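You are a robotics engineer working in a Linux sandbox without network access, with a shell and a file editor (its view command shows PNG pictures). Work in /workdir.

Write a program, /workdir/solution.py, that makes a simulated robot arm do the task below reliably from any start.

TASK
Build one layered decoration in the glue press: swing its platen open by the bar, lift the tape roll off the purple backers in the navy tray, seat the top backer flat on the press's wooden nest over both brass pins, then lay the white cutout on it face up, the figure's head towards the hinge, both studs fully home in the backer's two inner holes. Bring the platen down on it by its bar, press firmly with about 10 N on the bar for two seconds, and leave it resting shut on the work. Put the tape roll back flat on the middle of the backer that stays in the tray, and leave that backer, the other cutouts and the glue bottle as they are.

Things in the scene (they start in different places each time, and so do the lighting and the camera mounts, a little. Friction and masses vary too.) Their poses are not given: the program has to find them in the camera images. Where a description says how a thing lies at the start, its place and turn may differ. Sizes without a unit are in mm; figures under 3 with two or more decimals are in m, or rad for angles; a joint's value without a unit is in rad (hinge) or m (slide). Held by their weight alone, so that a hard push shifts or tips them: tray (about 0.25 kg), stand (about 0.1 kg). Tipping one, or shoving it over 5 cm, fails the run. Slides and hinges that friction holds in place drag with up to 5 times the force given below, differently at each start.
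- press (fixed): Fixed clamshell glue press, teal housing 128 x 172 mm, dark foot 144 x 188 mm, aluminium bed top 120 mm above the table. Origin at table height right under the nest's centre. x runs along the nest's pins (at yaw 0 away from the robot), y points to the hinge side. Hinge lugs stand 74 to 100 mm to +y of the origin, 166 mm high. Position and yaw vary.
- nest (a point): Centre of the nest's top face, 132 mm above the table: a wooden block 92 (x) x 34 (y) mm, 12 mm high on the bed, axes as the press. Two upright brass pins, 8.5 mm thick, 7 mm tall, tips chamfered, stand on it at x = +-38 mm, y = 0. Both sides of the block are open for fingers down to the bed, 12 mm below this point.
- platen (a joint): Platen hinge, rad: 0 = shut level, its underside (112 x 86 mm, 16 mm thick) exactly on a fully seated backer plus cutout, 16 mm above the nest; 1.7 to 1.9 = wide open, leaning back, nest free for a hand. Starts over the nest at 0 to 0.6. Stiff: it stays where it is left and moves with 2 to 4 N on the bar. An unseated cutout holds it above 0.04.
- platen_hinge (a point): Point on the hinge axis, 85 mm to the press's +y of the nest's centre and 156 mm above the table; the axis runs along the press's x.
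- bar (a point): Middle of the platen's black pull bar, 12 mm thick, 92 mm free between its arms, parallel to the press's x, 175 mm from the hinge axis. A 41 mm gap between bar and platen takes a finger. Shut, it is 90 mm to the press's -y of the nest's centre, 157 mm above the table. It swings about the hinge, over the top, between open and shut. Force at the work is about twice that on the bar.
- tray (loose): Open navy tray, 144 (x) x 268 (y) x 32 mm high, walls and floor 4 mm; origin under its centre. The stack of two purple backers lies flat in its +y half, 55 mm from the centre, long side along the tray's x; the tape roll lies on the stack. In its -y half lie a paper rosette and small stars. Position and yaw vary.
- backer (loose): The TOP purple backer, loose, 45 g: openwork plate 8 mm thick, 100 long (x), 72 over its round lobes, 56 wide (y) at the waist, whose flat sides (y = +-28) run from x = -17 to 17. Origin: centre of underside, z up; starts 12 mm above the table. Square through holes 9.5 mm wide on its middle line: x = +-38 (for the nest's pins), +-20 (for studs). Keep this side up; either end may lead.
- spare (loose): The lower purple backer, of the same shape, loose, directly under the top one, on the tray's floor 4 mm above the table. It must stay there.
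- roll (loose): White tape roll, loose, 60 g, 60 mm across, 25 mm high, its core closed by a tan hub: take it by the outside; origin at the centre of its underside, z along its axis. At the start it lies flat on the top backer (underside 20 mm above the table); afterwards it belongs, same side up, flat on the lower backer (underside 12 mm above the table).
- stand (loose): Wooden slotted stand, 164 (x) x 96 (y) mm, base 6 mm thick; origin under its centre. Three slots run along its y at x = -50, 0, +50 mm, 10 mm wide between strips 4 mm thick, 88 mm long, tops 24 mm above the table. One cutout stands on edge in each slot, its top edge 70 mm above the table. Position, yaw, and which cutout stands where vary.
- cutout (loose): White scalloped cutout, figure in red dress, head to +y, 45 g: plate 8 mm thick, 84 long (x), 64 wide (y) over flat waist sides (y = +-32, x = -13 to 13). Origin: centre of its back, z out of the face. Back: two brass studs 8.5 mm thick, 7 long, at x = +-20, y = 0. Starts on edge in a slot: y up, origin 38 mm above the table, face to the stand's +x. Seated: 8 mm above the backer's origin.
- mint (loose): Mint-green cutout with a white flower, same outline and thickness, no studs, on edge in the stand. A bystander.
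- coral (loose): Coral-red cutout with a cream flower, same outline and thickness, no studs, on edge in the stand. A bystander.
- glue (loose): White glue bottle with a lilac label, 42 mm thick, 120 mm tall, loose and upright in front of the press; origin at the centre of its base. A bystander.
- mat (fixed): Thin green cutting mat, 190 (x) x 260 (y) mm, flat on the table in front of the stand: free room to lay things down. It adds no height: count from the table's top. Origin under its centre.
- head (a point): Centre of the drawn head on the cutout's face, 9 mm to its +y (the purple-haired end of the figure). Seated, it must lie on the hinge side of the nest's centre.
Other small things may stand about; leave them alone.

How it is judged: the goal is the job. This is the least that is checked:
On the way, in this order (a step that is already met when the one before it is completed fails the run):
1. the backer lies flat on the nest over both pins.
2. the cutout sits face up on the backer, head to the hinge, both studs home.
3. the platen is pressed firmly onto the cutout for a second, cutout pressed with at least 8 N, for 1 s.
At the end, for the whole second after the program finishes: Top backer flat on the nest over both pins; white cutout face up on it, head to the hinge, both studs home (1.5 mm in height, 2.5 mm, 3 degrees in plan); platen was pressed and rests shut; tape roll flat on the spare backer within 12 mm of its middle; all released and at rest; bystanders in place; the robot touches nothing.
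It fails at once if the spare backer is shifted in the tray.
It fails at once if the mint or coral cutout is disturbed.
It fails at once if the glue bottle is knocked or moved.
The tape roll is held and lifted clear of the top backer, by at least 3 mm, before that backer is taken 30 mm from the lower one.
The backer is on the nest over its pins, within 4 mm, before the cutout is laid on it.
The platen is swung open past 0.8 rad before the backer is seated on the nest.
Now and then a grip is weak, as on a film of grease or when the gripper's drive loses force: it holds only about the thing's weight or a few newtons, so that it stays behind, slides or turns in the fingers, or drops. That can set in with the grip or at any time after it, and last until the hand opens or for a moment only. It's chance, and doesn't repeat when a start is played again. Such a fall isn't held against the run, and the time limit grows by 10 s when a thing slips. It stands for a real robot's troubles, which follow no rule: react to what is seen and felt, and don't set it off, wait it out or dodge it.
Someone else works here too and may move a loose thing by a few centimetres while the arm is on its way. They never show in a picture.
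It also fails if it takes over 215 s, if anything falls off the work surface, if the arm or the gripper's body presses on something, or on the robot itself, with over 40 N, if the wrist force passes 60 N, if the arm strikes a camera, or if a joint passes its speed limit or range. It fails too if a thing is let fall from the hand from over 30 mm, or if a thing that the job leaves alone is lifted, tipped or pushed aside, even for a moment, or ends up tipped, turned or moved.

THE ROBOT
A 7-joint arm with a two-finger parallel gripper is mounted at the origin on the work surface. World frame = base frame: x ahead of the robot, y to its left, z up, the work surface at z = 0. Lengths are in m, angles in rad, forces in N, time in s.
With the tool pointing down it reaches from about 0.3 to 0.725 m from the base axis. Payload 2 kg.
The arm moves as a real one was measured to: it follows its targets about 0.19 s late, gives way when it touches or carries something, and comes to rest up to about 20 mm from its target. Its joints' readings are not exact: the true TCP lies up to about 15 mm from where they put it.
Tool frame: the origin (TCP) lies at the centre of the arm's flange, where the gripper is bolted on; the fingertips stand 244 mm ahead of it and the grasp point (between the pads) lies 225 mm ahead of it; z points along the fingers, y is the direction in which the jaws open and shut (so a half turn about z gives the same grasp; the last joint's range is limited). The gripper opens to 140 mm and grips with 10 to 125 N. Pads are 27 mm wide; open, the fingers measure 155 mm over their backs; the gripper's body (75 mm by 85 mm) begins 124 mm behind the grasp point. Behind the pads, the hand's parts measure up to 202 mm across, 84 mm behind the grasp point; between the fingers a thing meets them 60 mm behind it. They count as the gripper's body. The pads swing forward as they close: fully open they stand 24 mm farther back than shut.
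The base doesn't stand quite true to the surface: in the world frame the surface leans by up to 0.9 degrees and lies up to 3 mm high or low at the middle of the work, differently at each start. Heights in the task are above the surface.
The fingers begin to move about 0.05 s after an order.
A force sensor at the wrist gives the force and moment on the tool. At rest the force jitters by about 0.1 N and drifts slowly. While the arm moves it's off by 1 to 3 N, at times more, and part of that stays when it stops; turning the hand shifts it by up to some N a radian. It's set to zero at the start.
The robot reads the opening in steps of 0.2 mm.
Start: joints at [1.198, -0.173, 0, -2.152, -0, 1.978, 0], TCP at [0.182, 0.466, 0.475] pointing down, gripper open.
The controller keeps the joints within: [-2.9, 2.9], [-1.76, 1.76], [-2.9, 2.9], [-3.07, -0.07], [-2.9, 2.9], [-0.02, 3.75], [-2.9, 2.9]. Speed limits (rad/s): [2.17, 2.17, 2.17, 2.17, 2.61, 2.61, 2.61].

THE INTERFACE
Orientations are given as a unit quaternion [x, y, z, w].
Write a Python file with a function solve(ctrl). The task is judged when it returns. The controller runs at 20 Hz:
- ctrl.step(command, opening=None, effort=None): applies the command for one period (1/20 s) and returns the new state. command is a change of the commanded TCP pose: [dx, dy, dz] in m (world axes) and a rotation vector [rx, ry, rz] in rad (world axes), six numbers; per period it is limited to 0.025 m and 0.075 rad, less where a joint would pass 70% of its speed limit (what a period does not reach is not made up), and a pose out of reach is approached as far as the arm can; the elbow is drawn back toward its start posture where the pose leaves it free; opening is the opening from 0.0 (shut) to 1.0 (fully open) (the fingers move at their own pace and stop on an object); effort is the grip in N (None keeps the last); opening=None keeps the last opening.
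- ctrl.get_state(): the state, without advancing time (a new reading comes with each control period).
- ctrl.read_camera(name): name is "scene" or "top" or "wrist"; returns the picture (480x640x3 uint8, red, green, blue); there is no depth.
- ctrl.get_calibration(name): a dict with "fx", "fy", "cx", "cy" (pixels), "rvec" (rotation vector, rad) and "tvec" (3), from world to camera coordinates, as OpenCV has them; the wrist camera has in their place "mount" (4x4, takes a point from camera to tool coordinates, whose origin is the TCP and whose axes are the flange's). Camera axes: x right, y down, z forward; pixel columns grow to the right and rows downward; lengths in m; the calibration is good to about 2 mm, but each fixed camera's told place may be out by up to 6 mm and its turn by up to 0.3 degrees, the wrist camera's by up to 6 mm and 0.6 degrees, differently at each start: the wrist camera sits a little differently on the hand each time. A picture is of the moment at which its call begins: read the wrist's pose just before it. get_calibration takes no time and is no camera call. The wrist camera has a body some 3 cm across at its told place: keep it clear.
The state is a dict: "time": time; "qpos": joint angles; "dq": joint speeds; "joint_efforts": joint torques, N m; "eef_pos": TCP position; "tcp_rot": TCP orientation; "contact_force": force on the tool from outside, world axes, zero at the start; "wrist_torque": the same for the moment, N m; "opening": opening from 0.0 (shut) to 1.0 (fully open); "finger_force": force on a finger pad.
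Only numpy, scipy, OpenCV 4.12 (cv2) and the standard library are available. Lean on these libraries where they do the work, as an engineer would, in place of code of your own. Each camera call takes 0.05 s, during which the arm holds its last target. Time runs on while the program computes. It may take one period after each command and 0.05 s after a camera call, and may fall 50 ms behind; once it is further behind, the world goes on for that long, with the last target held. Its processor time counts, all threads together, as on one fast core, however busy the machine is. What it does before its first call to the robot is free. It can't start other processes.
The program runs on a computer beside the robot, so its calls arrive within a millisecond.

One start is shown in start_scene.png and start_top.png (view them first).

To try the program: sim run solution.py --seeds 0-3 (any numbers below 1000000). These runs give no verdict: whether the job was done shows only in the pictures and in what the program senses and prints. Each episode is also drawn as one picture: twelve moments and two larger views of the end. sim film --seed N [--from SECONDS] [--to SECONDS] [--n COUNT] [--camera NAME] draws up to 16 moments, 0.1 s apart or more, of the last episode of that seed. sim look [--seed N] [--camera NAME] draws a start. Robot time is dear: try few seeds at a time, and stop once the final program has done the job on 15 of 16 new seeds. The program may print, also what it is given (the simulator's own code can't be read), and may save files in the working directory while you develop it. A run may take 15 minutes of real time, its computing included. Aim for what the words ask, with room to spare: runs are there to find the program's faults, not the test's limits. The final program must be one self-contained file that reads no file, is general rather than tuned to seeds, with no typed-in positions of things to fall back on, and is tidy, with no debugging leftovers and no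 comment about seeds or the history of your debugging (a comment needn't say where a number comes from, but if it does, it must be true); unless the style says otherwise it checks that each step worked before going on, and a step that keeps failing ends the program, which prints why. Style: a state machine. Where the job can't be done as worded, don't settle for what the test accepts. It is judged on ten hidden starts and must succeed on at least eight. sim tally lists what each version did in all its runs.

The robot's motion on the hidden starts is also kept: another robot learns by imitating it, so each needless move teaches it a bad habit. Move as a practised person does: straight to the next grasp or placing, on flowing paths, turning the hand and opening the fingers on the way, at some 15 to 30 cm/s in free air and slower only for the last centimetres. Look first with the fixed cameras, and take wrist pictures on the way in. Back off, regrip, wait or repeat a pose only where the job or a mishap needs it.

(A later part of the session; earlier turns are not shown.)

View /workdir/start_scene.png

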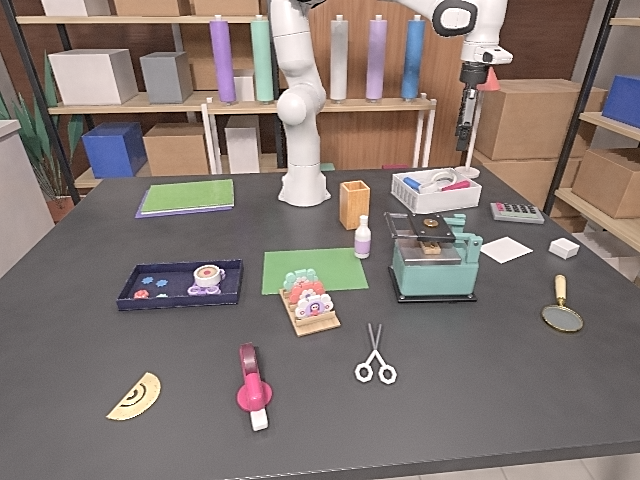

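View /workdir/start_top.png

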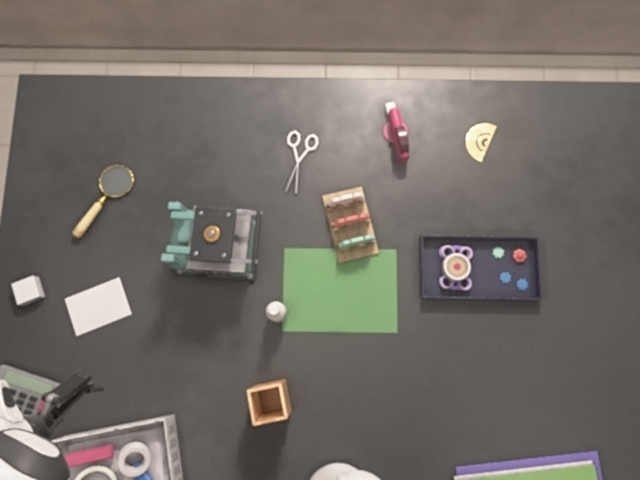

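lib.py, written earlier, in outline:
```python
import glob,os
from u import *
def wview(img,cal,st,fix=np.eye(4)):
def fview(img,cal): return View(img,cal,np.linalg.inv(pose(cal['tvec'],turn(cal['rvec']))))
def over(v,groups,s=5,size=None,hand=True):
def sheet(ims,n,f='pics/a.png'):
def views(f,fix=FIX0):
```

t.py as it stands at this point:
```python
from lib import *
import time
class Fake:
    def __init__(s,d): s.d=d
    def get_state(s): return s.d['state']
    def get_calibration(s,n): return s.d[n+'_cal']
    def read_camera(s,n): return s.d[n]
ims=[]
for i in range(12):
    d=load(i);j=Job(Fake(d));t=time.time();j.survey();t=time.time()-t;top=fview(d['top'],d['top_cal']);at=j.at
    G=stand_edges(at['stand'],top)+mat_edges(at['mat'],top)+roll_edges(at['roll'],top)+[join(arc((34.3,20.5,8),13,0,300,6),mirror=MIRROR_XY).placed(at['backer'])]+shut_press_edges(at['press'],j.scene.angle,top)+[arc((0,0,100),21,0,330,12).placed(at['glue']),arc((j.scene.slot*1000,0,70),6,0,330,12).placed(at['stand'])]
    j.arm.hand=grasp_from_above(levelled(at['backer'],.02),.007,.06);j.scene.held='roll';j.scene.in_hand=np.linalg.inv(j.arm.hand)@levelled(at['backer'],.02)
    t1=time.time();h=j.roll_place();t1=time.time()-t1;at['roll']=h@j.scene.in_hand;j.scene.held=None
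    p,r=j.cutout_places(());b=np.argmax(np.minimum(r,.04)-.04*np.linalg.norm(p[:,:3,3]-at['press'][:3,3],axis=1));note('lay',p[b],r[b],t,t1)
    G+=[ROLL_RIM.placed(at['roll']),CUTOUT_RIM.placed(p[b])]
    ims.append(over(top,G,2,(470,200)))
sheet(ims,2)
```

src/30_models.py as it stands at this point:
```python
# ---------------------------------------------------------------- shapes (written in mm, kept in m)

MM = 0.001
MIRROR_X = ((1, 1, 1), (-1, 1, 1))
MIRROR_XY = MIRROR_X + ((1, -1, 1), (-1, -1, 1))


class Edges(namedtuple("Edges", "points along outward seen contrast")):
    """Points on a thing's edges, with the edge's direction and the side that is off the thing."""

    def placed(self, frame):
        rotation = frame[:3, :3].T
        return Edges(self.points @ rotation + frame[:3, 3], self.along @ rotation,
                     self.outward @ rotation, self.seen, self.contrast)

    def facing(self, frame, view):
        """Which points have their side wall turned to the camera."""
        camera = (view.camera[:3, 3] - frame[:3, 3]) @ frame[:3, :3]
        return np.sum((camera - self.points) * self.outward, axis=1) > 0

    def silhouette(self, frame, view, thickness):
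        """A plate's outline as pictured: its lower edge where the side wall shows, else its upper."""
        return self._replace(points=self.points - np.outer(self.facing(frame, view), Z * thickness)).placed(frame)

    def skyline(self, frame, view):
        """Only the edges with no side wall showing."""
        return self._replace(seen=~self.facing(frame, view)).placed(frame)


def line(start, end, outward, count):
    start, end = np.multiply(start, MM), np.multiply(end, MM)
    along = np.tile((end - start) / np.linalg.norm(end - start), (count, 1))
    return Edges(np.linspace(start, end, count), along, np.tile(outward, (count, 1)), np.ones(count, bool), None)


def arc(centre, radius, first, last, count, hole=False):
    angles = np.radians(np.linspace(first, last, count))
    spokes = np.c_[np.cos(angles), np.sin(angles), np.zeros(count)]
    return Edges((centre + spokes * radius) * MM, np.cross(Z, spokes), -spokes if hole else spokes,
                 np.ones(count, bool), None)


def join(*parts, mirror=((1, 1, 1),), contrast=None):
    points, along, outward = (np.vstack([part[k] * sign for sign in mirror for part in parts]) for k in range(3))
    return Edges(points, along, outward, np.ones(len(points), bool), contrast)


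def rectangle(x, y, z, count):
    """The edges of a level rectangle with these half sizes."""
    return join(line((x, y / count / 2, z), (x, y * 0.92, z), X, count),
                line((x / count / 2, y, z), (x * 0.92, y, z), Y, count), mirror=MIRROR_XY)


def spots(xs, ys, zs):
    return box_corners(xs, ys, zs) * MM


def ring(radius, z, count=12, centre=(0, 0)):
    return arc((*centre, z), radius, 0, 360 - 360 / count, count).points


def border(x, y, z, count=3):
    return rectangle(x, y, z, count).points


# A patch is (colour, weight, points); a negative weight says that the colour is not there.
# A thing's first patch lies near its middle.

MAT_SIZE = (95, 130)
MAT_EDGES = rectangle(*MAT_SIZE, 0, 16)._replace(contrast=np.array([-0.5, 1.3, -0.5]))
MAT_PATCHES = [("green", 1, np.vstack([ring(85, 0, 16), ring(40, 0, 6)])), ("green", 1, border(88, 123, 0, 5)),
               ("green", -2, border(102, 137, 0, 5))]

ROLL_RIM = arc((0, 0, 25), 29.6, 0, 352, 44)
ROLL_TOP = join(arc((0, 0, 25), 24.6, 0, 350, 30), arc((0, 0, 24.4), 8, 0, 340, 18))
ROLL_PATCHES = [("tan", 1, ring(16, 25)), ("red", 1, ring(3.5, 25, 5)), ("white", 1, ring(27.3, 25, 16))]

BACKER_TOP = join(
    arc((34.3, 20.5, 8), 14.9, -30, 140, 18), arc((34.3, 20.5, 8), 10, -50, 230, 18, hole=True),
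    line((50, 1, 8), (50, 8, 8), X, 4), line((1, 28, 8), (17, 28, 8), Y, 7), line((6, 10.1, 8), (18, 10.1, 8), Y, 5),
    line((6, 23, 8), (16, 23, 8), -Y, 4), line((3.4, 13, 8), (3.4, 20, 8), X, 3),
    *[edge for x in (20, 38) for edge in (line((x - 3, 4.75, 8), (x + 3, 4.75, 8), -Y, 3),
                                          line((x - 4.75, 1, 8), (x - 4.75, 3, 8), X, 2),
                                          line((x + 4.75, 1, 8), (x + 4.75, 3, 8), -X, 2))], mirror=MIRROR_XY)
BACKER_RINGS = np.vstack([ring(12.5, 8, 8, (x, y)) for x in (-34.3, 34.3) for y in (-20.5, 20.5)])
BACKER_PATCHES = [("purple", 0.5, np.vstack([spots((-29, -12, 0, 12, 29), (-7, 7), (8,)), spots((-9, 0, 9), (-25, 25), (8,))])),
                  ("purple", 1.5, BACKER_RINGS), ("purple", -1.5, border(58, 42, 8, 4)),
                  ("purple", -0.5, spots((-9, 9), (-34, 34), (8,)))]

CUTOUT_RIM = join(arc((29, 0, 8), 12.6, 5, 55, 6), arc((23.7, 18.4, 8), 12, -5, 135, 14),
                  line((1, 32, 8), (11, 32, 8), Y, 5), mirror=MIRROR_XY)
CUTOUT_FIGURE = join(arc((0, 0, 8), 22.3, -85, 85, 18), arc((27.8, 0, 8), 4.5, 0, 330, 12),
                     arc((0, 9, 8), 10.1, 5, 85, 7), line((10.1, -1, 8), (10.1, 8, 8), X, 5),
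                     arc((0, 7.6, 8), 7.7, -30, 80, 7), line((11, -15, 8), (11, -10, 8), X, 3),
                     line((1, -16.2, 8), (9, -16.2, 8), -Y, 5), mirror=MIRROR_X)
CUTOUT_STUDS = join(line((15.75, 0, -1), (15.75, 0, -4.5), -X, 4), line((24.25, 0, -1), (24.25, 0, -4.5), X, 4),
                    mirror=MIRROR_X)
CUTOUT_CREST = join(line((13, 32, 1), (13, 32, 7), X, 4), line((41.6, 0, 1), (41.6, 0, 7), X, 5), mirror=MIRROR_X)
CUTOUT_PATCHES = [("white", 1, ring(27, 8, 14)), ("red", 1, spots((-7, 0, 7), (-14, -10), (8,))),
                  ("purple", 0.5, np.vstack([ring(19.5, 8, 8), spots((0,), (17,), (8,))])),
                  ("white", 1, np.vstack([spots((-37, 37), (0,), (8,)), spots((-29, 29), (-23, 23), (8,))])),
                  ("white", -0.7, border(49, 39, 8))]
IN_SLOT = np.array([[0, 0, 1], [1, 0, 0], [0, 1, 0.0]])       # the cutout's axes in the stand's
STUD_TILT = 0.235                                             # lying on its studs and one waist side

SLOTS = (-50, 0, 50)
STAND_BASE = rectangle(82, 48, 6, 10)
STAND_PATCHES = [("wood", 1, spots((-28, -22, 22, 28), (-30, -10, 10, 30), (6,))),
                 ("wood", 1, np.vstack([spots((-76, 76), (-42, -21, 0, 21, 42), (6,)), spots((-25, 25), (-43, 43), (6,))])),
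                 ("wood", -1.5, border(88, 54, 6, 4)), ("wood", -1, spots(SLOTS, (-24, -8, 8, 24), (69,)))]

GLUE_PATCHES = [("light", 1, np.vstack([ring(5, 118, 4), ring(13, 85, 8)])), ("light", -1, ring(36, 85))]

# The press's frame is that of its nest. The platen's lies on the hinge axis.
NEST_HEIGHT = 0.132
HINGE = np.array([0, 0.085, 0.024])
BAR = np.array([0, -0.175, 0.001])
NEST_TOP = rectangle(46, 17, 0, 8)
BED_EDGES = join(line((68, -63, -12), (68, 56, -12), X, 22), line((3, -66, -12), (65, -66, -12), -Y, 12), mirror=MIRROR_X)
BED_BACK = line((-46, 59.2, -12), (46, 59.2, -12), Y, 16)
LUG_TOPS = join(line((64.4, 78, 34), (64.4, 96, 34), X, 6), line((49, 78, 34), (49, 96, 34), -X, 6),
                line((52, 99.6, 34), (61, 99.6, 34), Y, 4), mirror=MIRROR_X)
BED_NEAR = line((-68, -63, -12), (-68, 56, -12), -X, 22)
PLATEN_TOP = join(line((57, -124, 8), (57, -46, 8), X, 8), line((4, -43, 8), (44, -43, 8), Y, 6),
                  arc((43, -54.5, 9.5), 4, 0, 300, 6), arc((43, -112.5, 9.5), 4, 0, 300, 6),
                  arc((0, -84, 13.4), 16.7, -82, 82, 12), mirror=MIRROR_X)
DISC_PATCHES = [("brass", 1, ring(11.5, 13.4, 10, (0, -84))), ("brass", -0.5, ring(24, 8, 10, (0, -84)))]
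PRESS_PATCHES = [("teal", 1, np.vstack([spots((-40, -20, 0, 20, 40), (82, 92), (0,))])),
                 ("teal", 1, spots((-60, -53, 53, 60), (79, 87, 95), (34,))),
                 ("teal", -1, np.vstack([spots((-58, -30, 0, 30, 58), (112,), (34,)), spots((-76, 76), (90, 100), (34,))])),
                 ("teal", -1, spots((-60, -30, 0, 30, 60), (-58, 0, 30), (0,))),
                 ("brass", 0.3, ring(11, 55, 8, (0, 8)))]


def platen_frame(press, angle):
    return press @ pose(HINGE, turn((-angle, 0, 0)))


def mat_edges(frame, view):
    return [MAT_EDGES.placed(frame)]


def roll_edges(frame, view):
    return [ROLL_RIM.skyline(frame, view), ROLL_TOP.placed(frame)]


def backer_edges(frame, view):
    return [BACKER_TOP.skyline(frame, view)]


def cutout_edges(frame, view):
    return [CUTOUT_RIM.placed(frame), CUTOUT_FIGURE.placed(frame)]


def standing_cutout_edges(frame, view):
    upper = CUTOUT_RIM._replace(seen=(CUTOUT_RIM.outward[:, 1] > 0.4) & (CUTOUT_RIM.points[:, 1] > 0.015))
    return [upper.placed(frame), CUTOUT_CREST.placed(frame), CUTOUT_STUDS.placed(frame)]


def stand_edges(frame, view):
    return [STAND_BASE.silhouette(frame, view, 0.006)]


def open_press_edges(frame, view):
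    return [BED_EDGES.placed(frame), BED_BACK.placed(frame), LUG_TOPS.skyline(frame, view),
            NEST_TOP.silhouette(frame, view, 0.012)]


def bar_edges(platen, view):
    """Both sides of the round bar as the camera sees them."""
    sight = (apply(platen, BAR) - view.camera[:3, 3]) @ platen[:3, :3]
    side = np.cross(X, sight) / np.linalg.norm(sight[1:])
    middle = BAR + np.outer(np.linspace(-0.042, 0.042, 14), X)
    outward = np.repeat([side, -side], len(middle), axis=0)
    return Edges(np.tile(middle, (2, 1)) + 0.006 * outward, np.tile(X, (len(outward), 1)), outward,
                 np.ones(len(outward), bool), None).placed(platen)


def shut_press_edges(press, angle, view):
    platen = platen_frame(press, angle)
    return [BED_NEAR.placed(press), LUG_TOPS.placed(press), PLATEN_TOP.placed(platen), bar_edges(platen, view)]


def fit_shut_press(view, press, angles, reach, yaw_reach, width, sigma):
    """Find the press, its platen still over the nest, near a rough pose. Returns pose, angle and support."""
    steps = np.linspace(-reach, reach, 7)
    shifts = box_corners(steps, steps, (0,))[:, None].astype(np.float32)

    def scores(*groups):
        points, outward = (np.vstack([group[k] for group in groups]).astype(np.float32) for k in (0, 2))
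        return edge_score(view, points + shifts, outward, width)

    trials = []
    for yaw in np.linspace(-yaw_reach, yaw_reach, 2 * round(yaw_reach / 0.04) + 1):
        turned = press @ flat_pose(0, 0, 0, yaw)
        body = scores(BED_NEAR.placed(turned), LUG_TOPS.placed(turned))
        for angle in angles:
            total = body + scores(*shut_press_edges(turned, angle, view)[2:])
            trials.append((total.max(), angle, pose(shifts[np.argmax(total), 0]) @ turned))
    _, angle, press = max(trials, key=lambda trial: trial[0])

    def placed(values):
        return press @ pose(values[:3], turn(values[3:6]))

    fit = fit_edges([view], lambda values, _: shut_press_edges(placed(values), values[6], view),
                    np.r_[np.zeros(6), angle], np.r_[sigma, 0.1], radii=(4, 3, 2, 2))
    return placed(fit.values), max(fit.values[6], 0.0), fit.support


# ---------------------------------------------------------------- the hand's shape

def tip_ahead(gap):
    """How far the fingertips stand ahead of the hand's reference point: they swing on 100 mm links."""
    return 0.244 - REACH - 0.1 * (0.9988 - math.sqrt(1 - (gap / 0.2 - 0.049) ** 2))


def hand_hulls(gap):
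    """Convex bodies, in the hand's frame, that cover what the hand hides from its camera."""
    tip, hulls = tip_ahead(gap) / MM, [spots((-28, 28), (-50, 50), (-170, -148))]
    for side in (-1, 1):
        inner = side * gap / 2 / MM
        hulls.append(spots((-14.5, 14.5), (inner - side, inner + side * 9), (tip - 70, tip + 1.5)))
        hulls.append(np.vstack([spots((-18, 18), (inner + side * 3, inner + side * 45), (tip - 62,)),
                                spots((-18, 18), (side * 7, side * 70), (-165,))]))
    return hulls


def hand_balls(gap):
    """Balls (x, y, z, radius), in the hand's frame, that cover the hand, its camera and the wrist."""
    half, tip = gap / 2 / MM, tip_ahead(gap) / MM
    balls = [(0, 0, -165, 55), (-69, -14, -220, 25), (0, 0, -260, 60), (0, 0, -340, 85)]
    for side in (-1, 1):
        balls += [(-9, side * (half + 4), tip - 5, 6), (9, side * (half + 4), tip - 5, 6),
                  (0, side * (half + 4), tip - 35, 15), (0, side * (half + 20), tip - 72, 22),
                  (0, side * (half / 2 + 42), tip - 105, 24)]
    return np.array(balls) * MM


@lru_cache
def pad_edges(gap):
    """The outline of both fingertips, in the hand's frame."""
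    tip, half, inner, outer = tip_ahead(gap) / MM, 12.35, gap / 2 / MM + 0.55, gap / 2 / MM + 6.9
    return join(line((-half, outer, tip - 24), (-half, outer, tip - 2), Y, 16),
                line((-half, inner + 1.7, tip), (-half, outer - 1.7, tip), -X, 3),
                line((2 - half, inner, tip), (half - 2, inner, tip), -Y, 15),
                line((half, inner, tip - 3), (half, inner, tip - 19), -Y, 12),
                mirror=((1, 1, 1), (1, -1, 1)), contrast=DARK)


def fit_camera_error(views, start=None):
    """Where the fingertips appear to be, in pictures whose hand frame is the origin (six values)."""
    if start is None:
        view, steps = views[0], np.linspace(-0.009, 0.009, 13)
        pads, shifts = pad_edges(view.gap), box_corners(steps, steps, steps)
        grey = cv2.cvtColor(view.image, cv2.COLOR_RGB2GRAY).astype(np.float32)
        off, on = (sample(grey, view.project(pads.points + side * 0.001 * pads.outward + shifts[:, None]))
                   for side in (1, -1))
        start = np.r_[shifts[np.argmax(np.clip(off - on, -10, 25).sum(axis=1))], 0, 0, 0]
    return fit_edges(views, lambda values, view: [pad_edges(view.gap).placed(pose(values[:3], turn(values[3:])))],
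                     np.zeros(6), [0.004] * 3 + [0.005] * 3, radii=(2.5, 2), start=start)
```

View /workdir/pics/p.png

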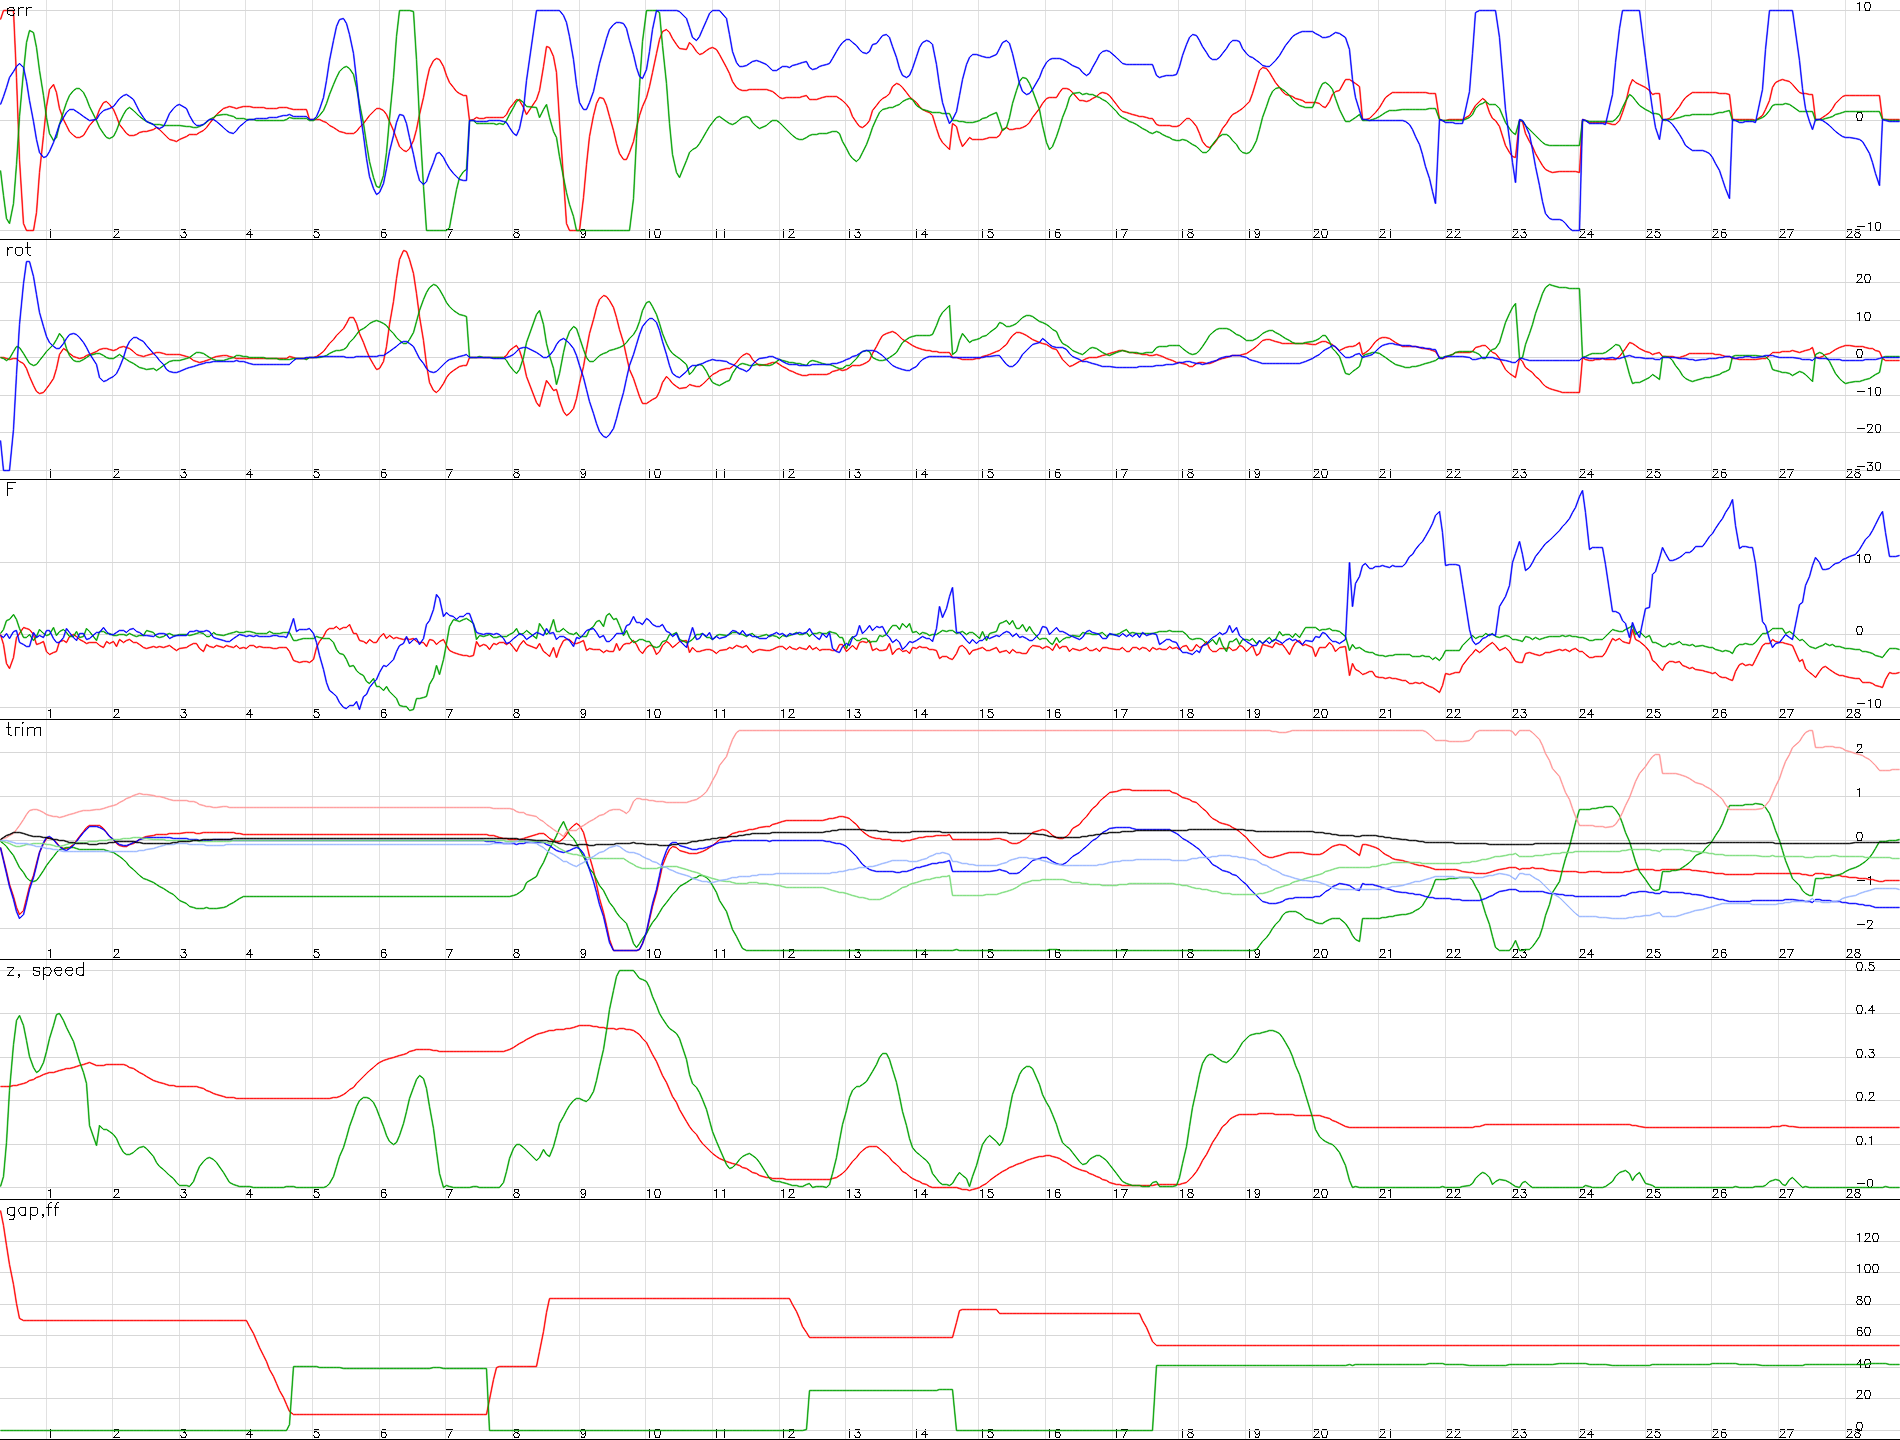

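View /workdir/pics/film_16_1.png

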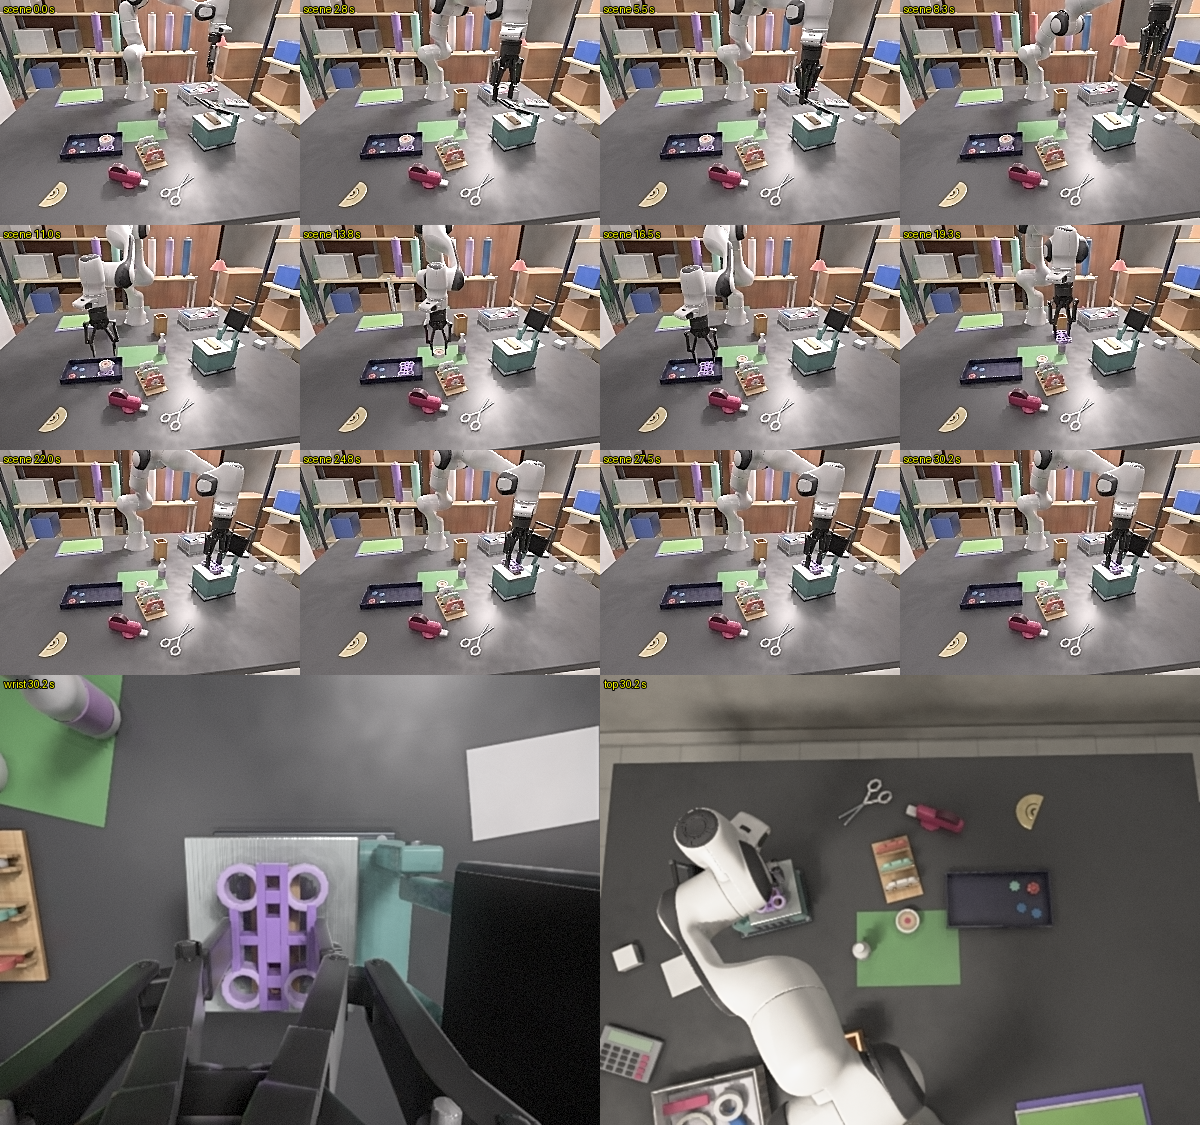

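```bash
cd /workdir; cat >> lib.py <<'E'
def runviews(s):
    log,pics=pickle.load(open(f'data/run{s}.pkl','rb'));W=[p for p in pics if p['cam']=='wrist']
    pv=[View(p['img'],p['cal'],pose((0,0,-REACH))@p['cal']['mount'],np.eye(4),p['st']['opening']*.14) for p in W if p['st']['opening']>.46 and p['st']['finger_force']<1][:8]
    x=fit_camera_error(pv[:1]).values;x=fit_camera_error(pv,x).values;fix=np.linalg.inv(pose(x[:3],turn(x[3:])));M=log[-1]['mounting'];out={}
    for p in W:
        v=wview(p['img'],p['cal'],p['st'],fix);v.camera=M@v.camera;v.hand=M@v.hand;out[round(p['st']['time'],2)]=v
    return out
E
cat > t.py <<'E'
from lib import *
V=runviews(0);print(list(V))
vs=[v for t,v in V.items() if any(a<t<b for a,b in((26.5,29.4),(35,37.8),(45.5,48.3),(55.3,56)))];N=len(vs)
F0=flat_pose(.5445,.222,.1297,-.241)
P=[fit_pose(v,backer_edges,F0,RESTING)[0] for v in vs]
def fn(g,F,v):
    return [line((-g[0],-63,-12),(-g[0],56,-12),-X,22).placed(F),line((g[1],-63,-12),(g[1],56,-12),X,22).placed(F),line((-64,g[2],-12),(64,g[2],-12),-Y,24).placed(F),line((-46,g[3],-12),(46,g[3],-12),Y,16).placed(F),
      join(line((g[4],78,34),(g[4],96,34),X,6),line((g[5],78,34),(g[5],96,34),-X,6),line((52,g[6],34),(60,g[6],34),Y,4),mirror=MIRROR_X).skyline(F,v)]+backer_edges(F,v)
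g0=np.array([67,67,-66,59,63,48.5,99])
def m(x,v):
    i=vs.index(v);return fn(g0+x[6*N:]*1000,P[i]@pose(x[6*i:][:3],turn(x[6*i:][3:6])),v)
f=fit_edges(vs,m,np.zeros(6*N+len(g0)),([.004]*3+[.01]*3)*N+[.002]*7,(4,3,2,2))
print(f.support,f.values[:6*N].reshape(N,6)*1000,g0+f.values[6*N:]*1000,f.spread[6*N:]*1000,sep='\n')
sheet([over(v,m(f.values,v),3,(310,260)) for v in vs[:4]],2)
E
python3 t.py
```

View /workdir/pics/a.png

```text
[0.0, 1.9, 2.7, 3.25, 7.85, 10.0, 10.6, 11.2, 15.15, 15.85, 16.3, 16.95, 17.5, 20.25, 20.8, 22.15, 23.55, 24.95, 26.65, 27.95, 28.15, 28.7, 29.25, 30.3, 30.8, 32.4, 33.7, 35.05, 36.35, 36.55, 37.1, 37.65, 38.7, 39.2, 40.8, 42.45, 43.85, 45.6, 46.9, 47.1, 47.65, 48.2, 49.25, 49.75, 51.35, 52.65, 54.05, 55.4]
0.9397843807520379
[[-0.0003  0.0548 -0.3199  0.592  -1.7761  1.9573]
 [-0.1183 -0.0494  0.112  -4.938  -3.4848 -0.1857]
 [-0.0375 -0.0123  0.0135 -1.9806 -2.5558  0.8889]
 [ 0.1315 -0.0131 -0.5001 -0.4202 -2.3317  0.2466]
 [ 0.1851 -0.0193 -0.7409  2.403  -0.2447  1.1013]
 [ 0.0423  0.0319 -0.3416  3.1109 -1.0444  0.1573]
 [-0.0994 -0.0355  0.2107 -4.1184 -4.5081  0.049 ]
 [-0.1331 -0.015   0.3759 -1.004  -2.8241  1.1665]
 [ 0.0562  0.0237 -0.3309  1.4748 -1.438  -0.6537]
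 [ 0.1236  0.0209 -0.4736  4.7893  1.3111  0.4795]
 [ 0.0378  0.0622 -0.366   4.0754 -2.29    0.5608]
 [-0.1646 -0.0107  0.3052 -3.3455 -3.3617 -0.879 ]
 [-0.1396  0.0126  0.373   1.0789 -1.9026  0.5578]
 [ 0.0039  0.041  -0.1184  3.611   0.9434  0.3632]
 [ 0.1951  0.0592 -0.5653  6.4132 -3.1804  1.0077]
 [ 0.0851  0.0507 -0.5602  2.787  -1.1828  1.4065]]
[ 66.8286  66.6801 -64.696   58.4859  60.6983  47.9998  98.9274]
[0.098  0.1026 0.1073 0.1249 0.6871 0.1246 0.1545]
```

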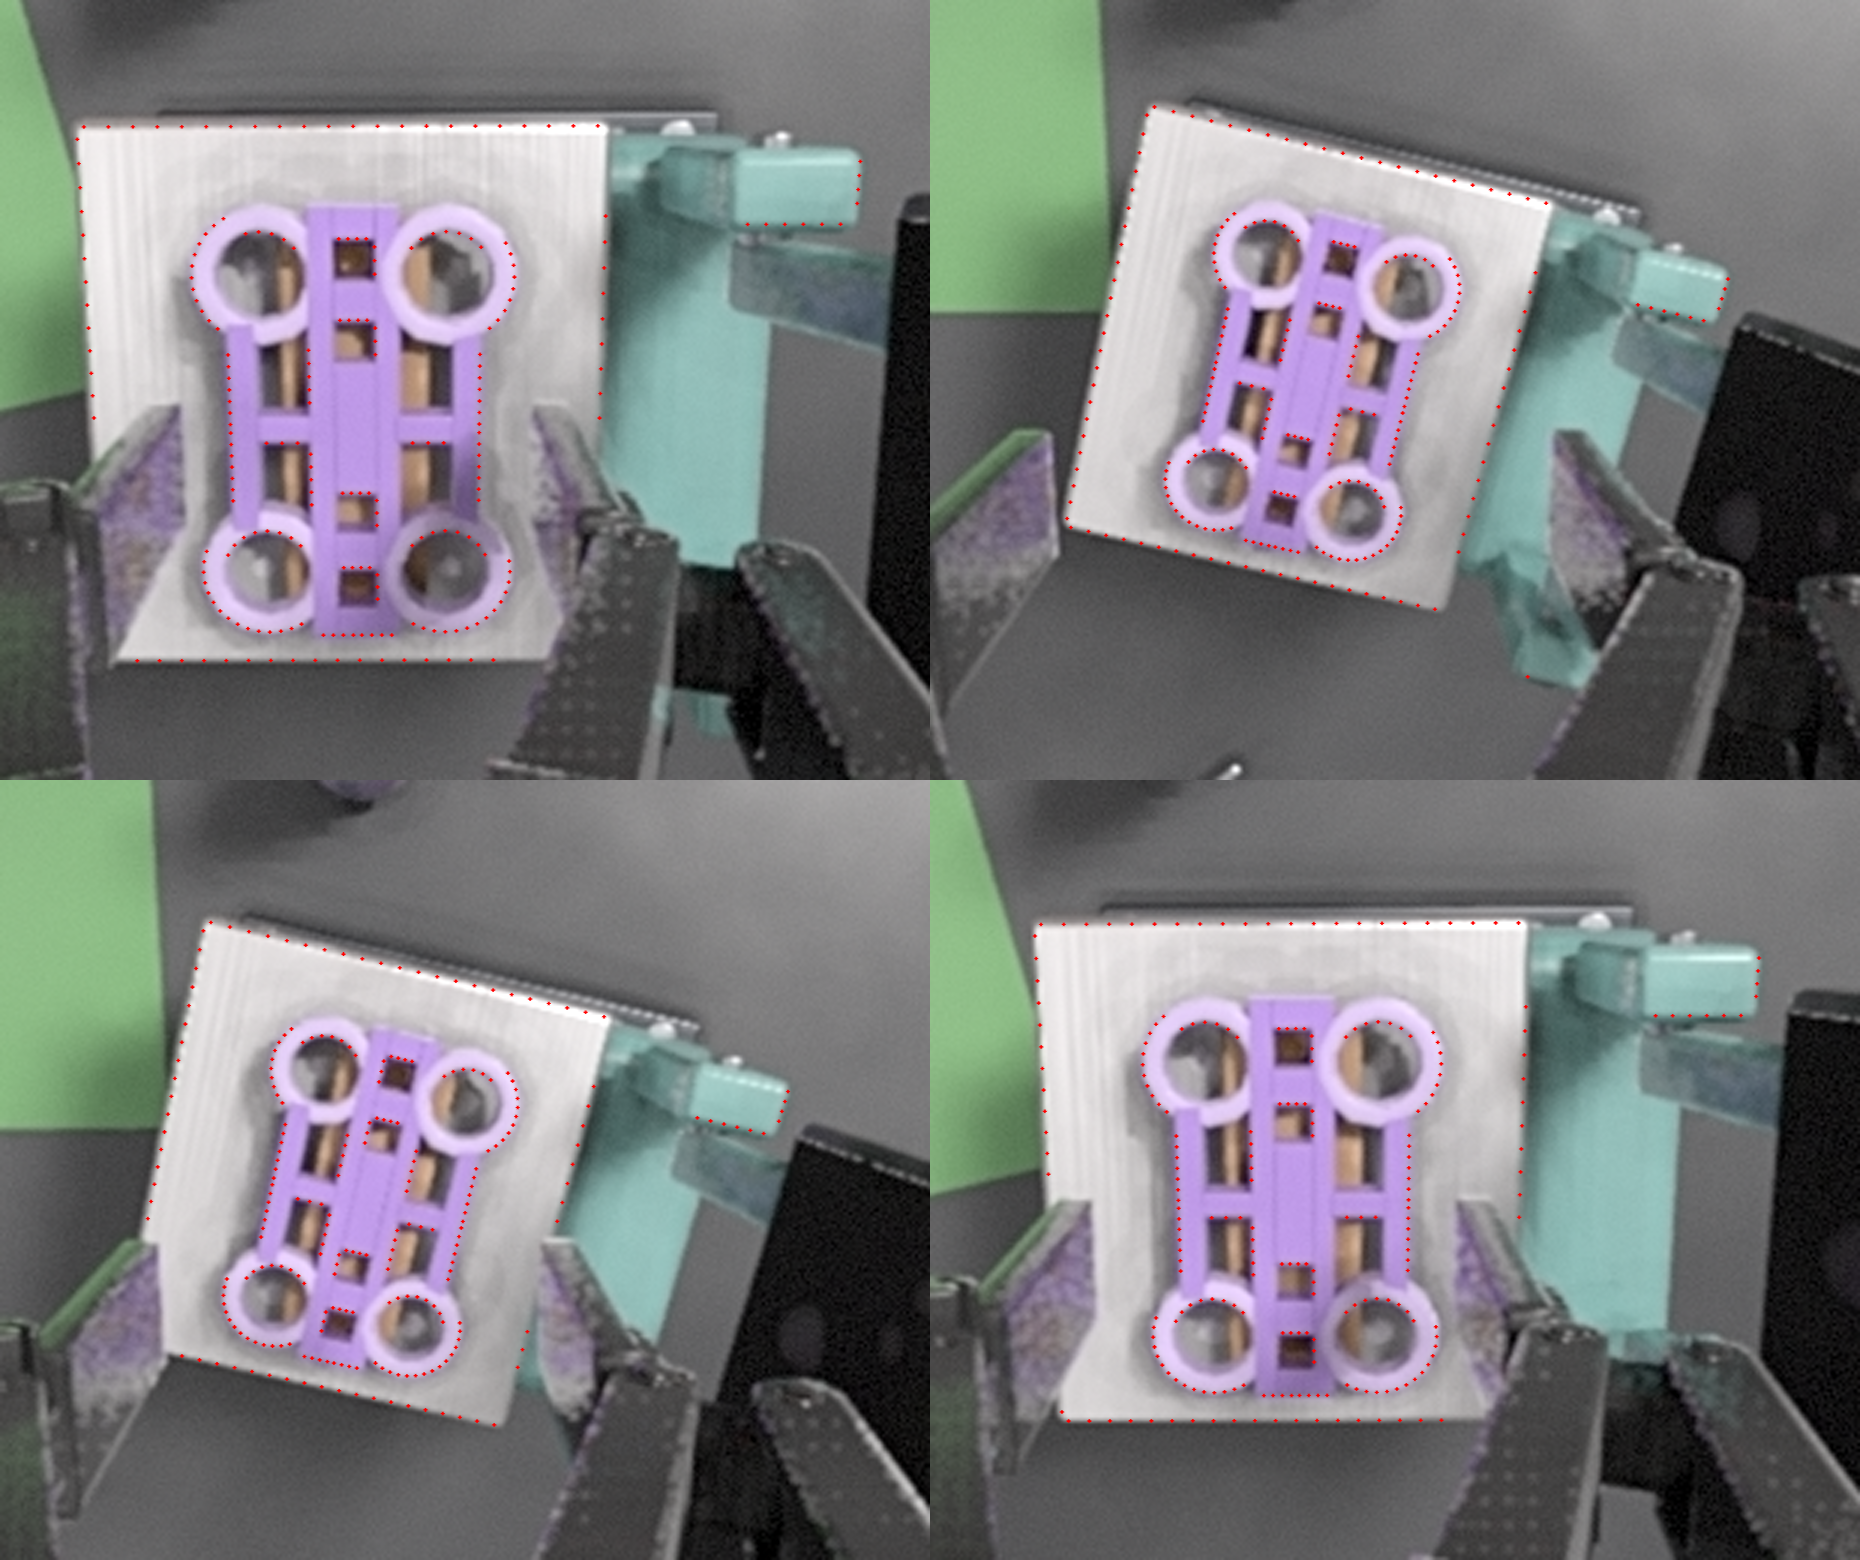

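```bash
cd /workdir; python3 - <<'E'
s=open('src/30_models.py').read()
s=s.replace("line((68, -63, -12), (68, 56, -12), X, 22), line((3, -66, -12), (65, -66, -12), -Y, 12)","line((66.8, -62, -12), (66.8, 55, -12), X, 22), line((3, -64.8, -12), (64, -64.8, -12), -Y, 12)")
s=s.replace("(-46, 59.2, -12), (46, 59.2, -12)","(-46, 58.5, -12), (46, 58.5, -12)")
s=s.replace("line((64.4, 78, 34), (64.4, 96, 34), X, 6), line((49, 78, 34), (49, 96, 34), -X, 6)","line((61.5, 78, 34), (61.5, 95, 34), X, 6), line((48, 78, 34), (48, 95, 34), -X, 6)").replace("(52, 99.6, 34), (61, 99.6, 34)","(51, 99, 34), (59, 99, 34)")
s=s.replace("line((-68, -63, -12), (-68, 56, -12), -X, 22)","line((-66.8, -62, -12), (-66.8, 55, -12), -X, 22)")
open('src/30_models.py','w').write(s)
E
cat > t.py <<'E'
from lib import *
V0=runviews(0);V1=runviews(1);E2=views('data/e2.pkl')
near=lambda V,t:V[min(V,key=lambda k:abs(k-t))]
def joint(vs,P,fn,g0,sg,extra=0):
    N=len(vs);g0=np.array(g0,float)
    def m(x,v):
        i=vs.index(v);return fn(g0+x[7*N:]*1000,P[i][0]@pose(x[7*i:][:3],turn(x[7*i:][3:6])),P[i][1]+x[7*i+6],v)
    f=fit_edges(vs,m,np.zeros(7*N+len(g0)),([.004]*3+[.006]*3+[.05])*N+[sg]*len(g0),(5,4,3,2,2))
    print(f.support,f.values[:7*N].reshape(N,7)*1000,g0+f.values[7*N:]*1000,f.spread[7*N:]*1000,sep='\n'); return [over(v,m(f.values,v),2,(310,260)) for v in vs]
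A=flat_pose(.5452,.219,.130,-.245);B=flat_pose(.5665,.338,.128,.222);C=flat_pose(.551,.2095,.143,-.265)@pose(rotation=turn((0,-.012,0)))
ims=joint([near(V0,7.85),near(V1,8.2),E2['nest1'],E2['nest0']],[(A,0),(B,0),(C,0),(C,0)],lambda g,F,a,v:open_press_edges(F,v)[:3]+[rectangle(1,1,0,8)._replace(points=NEST_TOP.points*[g[0]/46,g[1]/17,1]).skyline(F,v)],[45.5,16.8],.002)
def fn(g,F,a,v):
    pf=platen_frame(F,a)
    return [BED_NEAR.placed(F),LUG_TOPS.skyline(F,v),bar_edges(pf,v),join(line((g[0],-124,8),(g[0],-46,8),X,8),line((4,g[1],8),(44,g[1],8),Y,6),arc((g[2],g[3],9.5),4,0,300,6),arc((g[2],g[4],9.5),4,0,300,6),arc((0,g[5],g[6]),g[7],-82,82,12),mirror=MIRROR_X).placed(pf)]
ims+=joint([near(V0,1.9),near(V0,2.7),near(V0,3.25),near(V1,1.7),near(V1,2.5),near(V1,3.5)],[(A,.46)]*3+[(B,.37)]*3,fn,[56,-43,43,-54.5,-112.5,-84,13.4,16.7],.002)
sheet(ims,3)
E
python3 t.py
```

View /workdir/pics/a.png

```text
0.9029126213592233
[[-0.8782  0.1661  1.4141  0.5452 -1.4615 -3.8085  0.    ]
 [-1.1556  0.167   2.5846  1.5585 -1.5832 -4.7615  0.    ]
 [-0.1784  0.8008 -0.071   0.2052 -4.7431  3.351   0.    ]
 [ 2.6452 -2.9095  2.1091 -0.3249 -2.6425 -0.2532  0.    ]]
[45.3228 16.4956]
[0.2134 0.1802]
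0.8597560975609756
[[ 1.0114  0.2568 -3.0111 -0.5723  3.8269 -0.7045 27.6296]
 [ 0.6931  0.0828 -2.6391 -0.9065 -0.5159 -0.8501 31.2779]
 [-0.193   1.7854 -3.9146 -1.2844  3.3632  1.0551 30.4478]
 [ 0.522  -0.1018  1.9327  0.4254  2.8064  0.3703 24.5307]
 [ 0.5059  0.7228 -0.9202 -0.6217  0.597  -0.9615 27.2503]
 [ 0.0376  1.3601 -0.0139 -0.589  -0.8134  0.864  30.2891]]
[  56.1368  -44.4896   42.1585  -55.2745 -113.6586  -85.0987   13.4455   16.3062]
[0.2307 0.2597 0.2142 0.3733 0.3216 0.4592 0.6707 0.1355]
```

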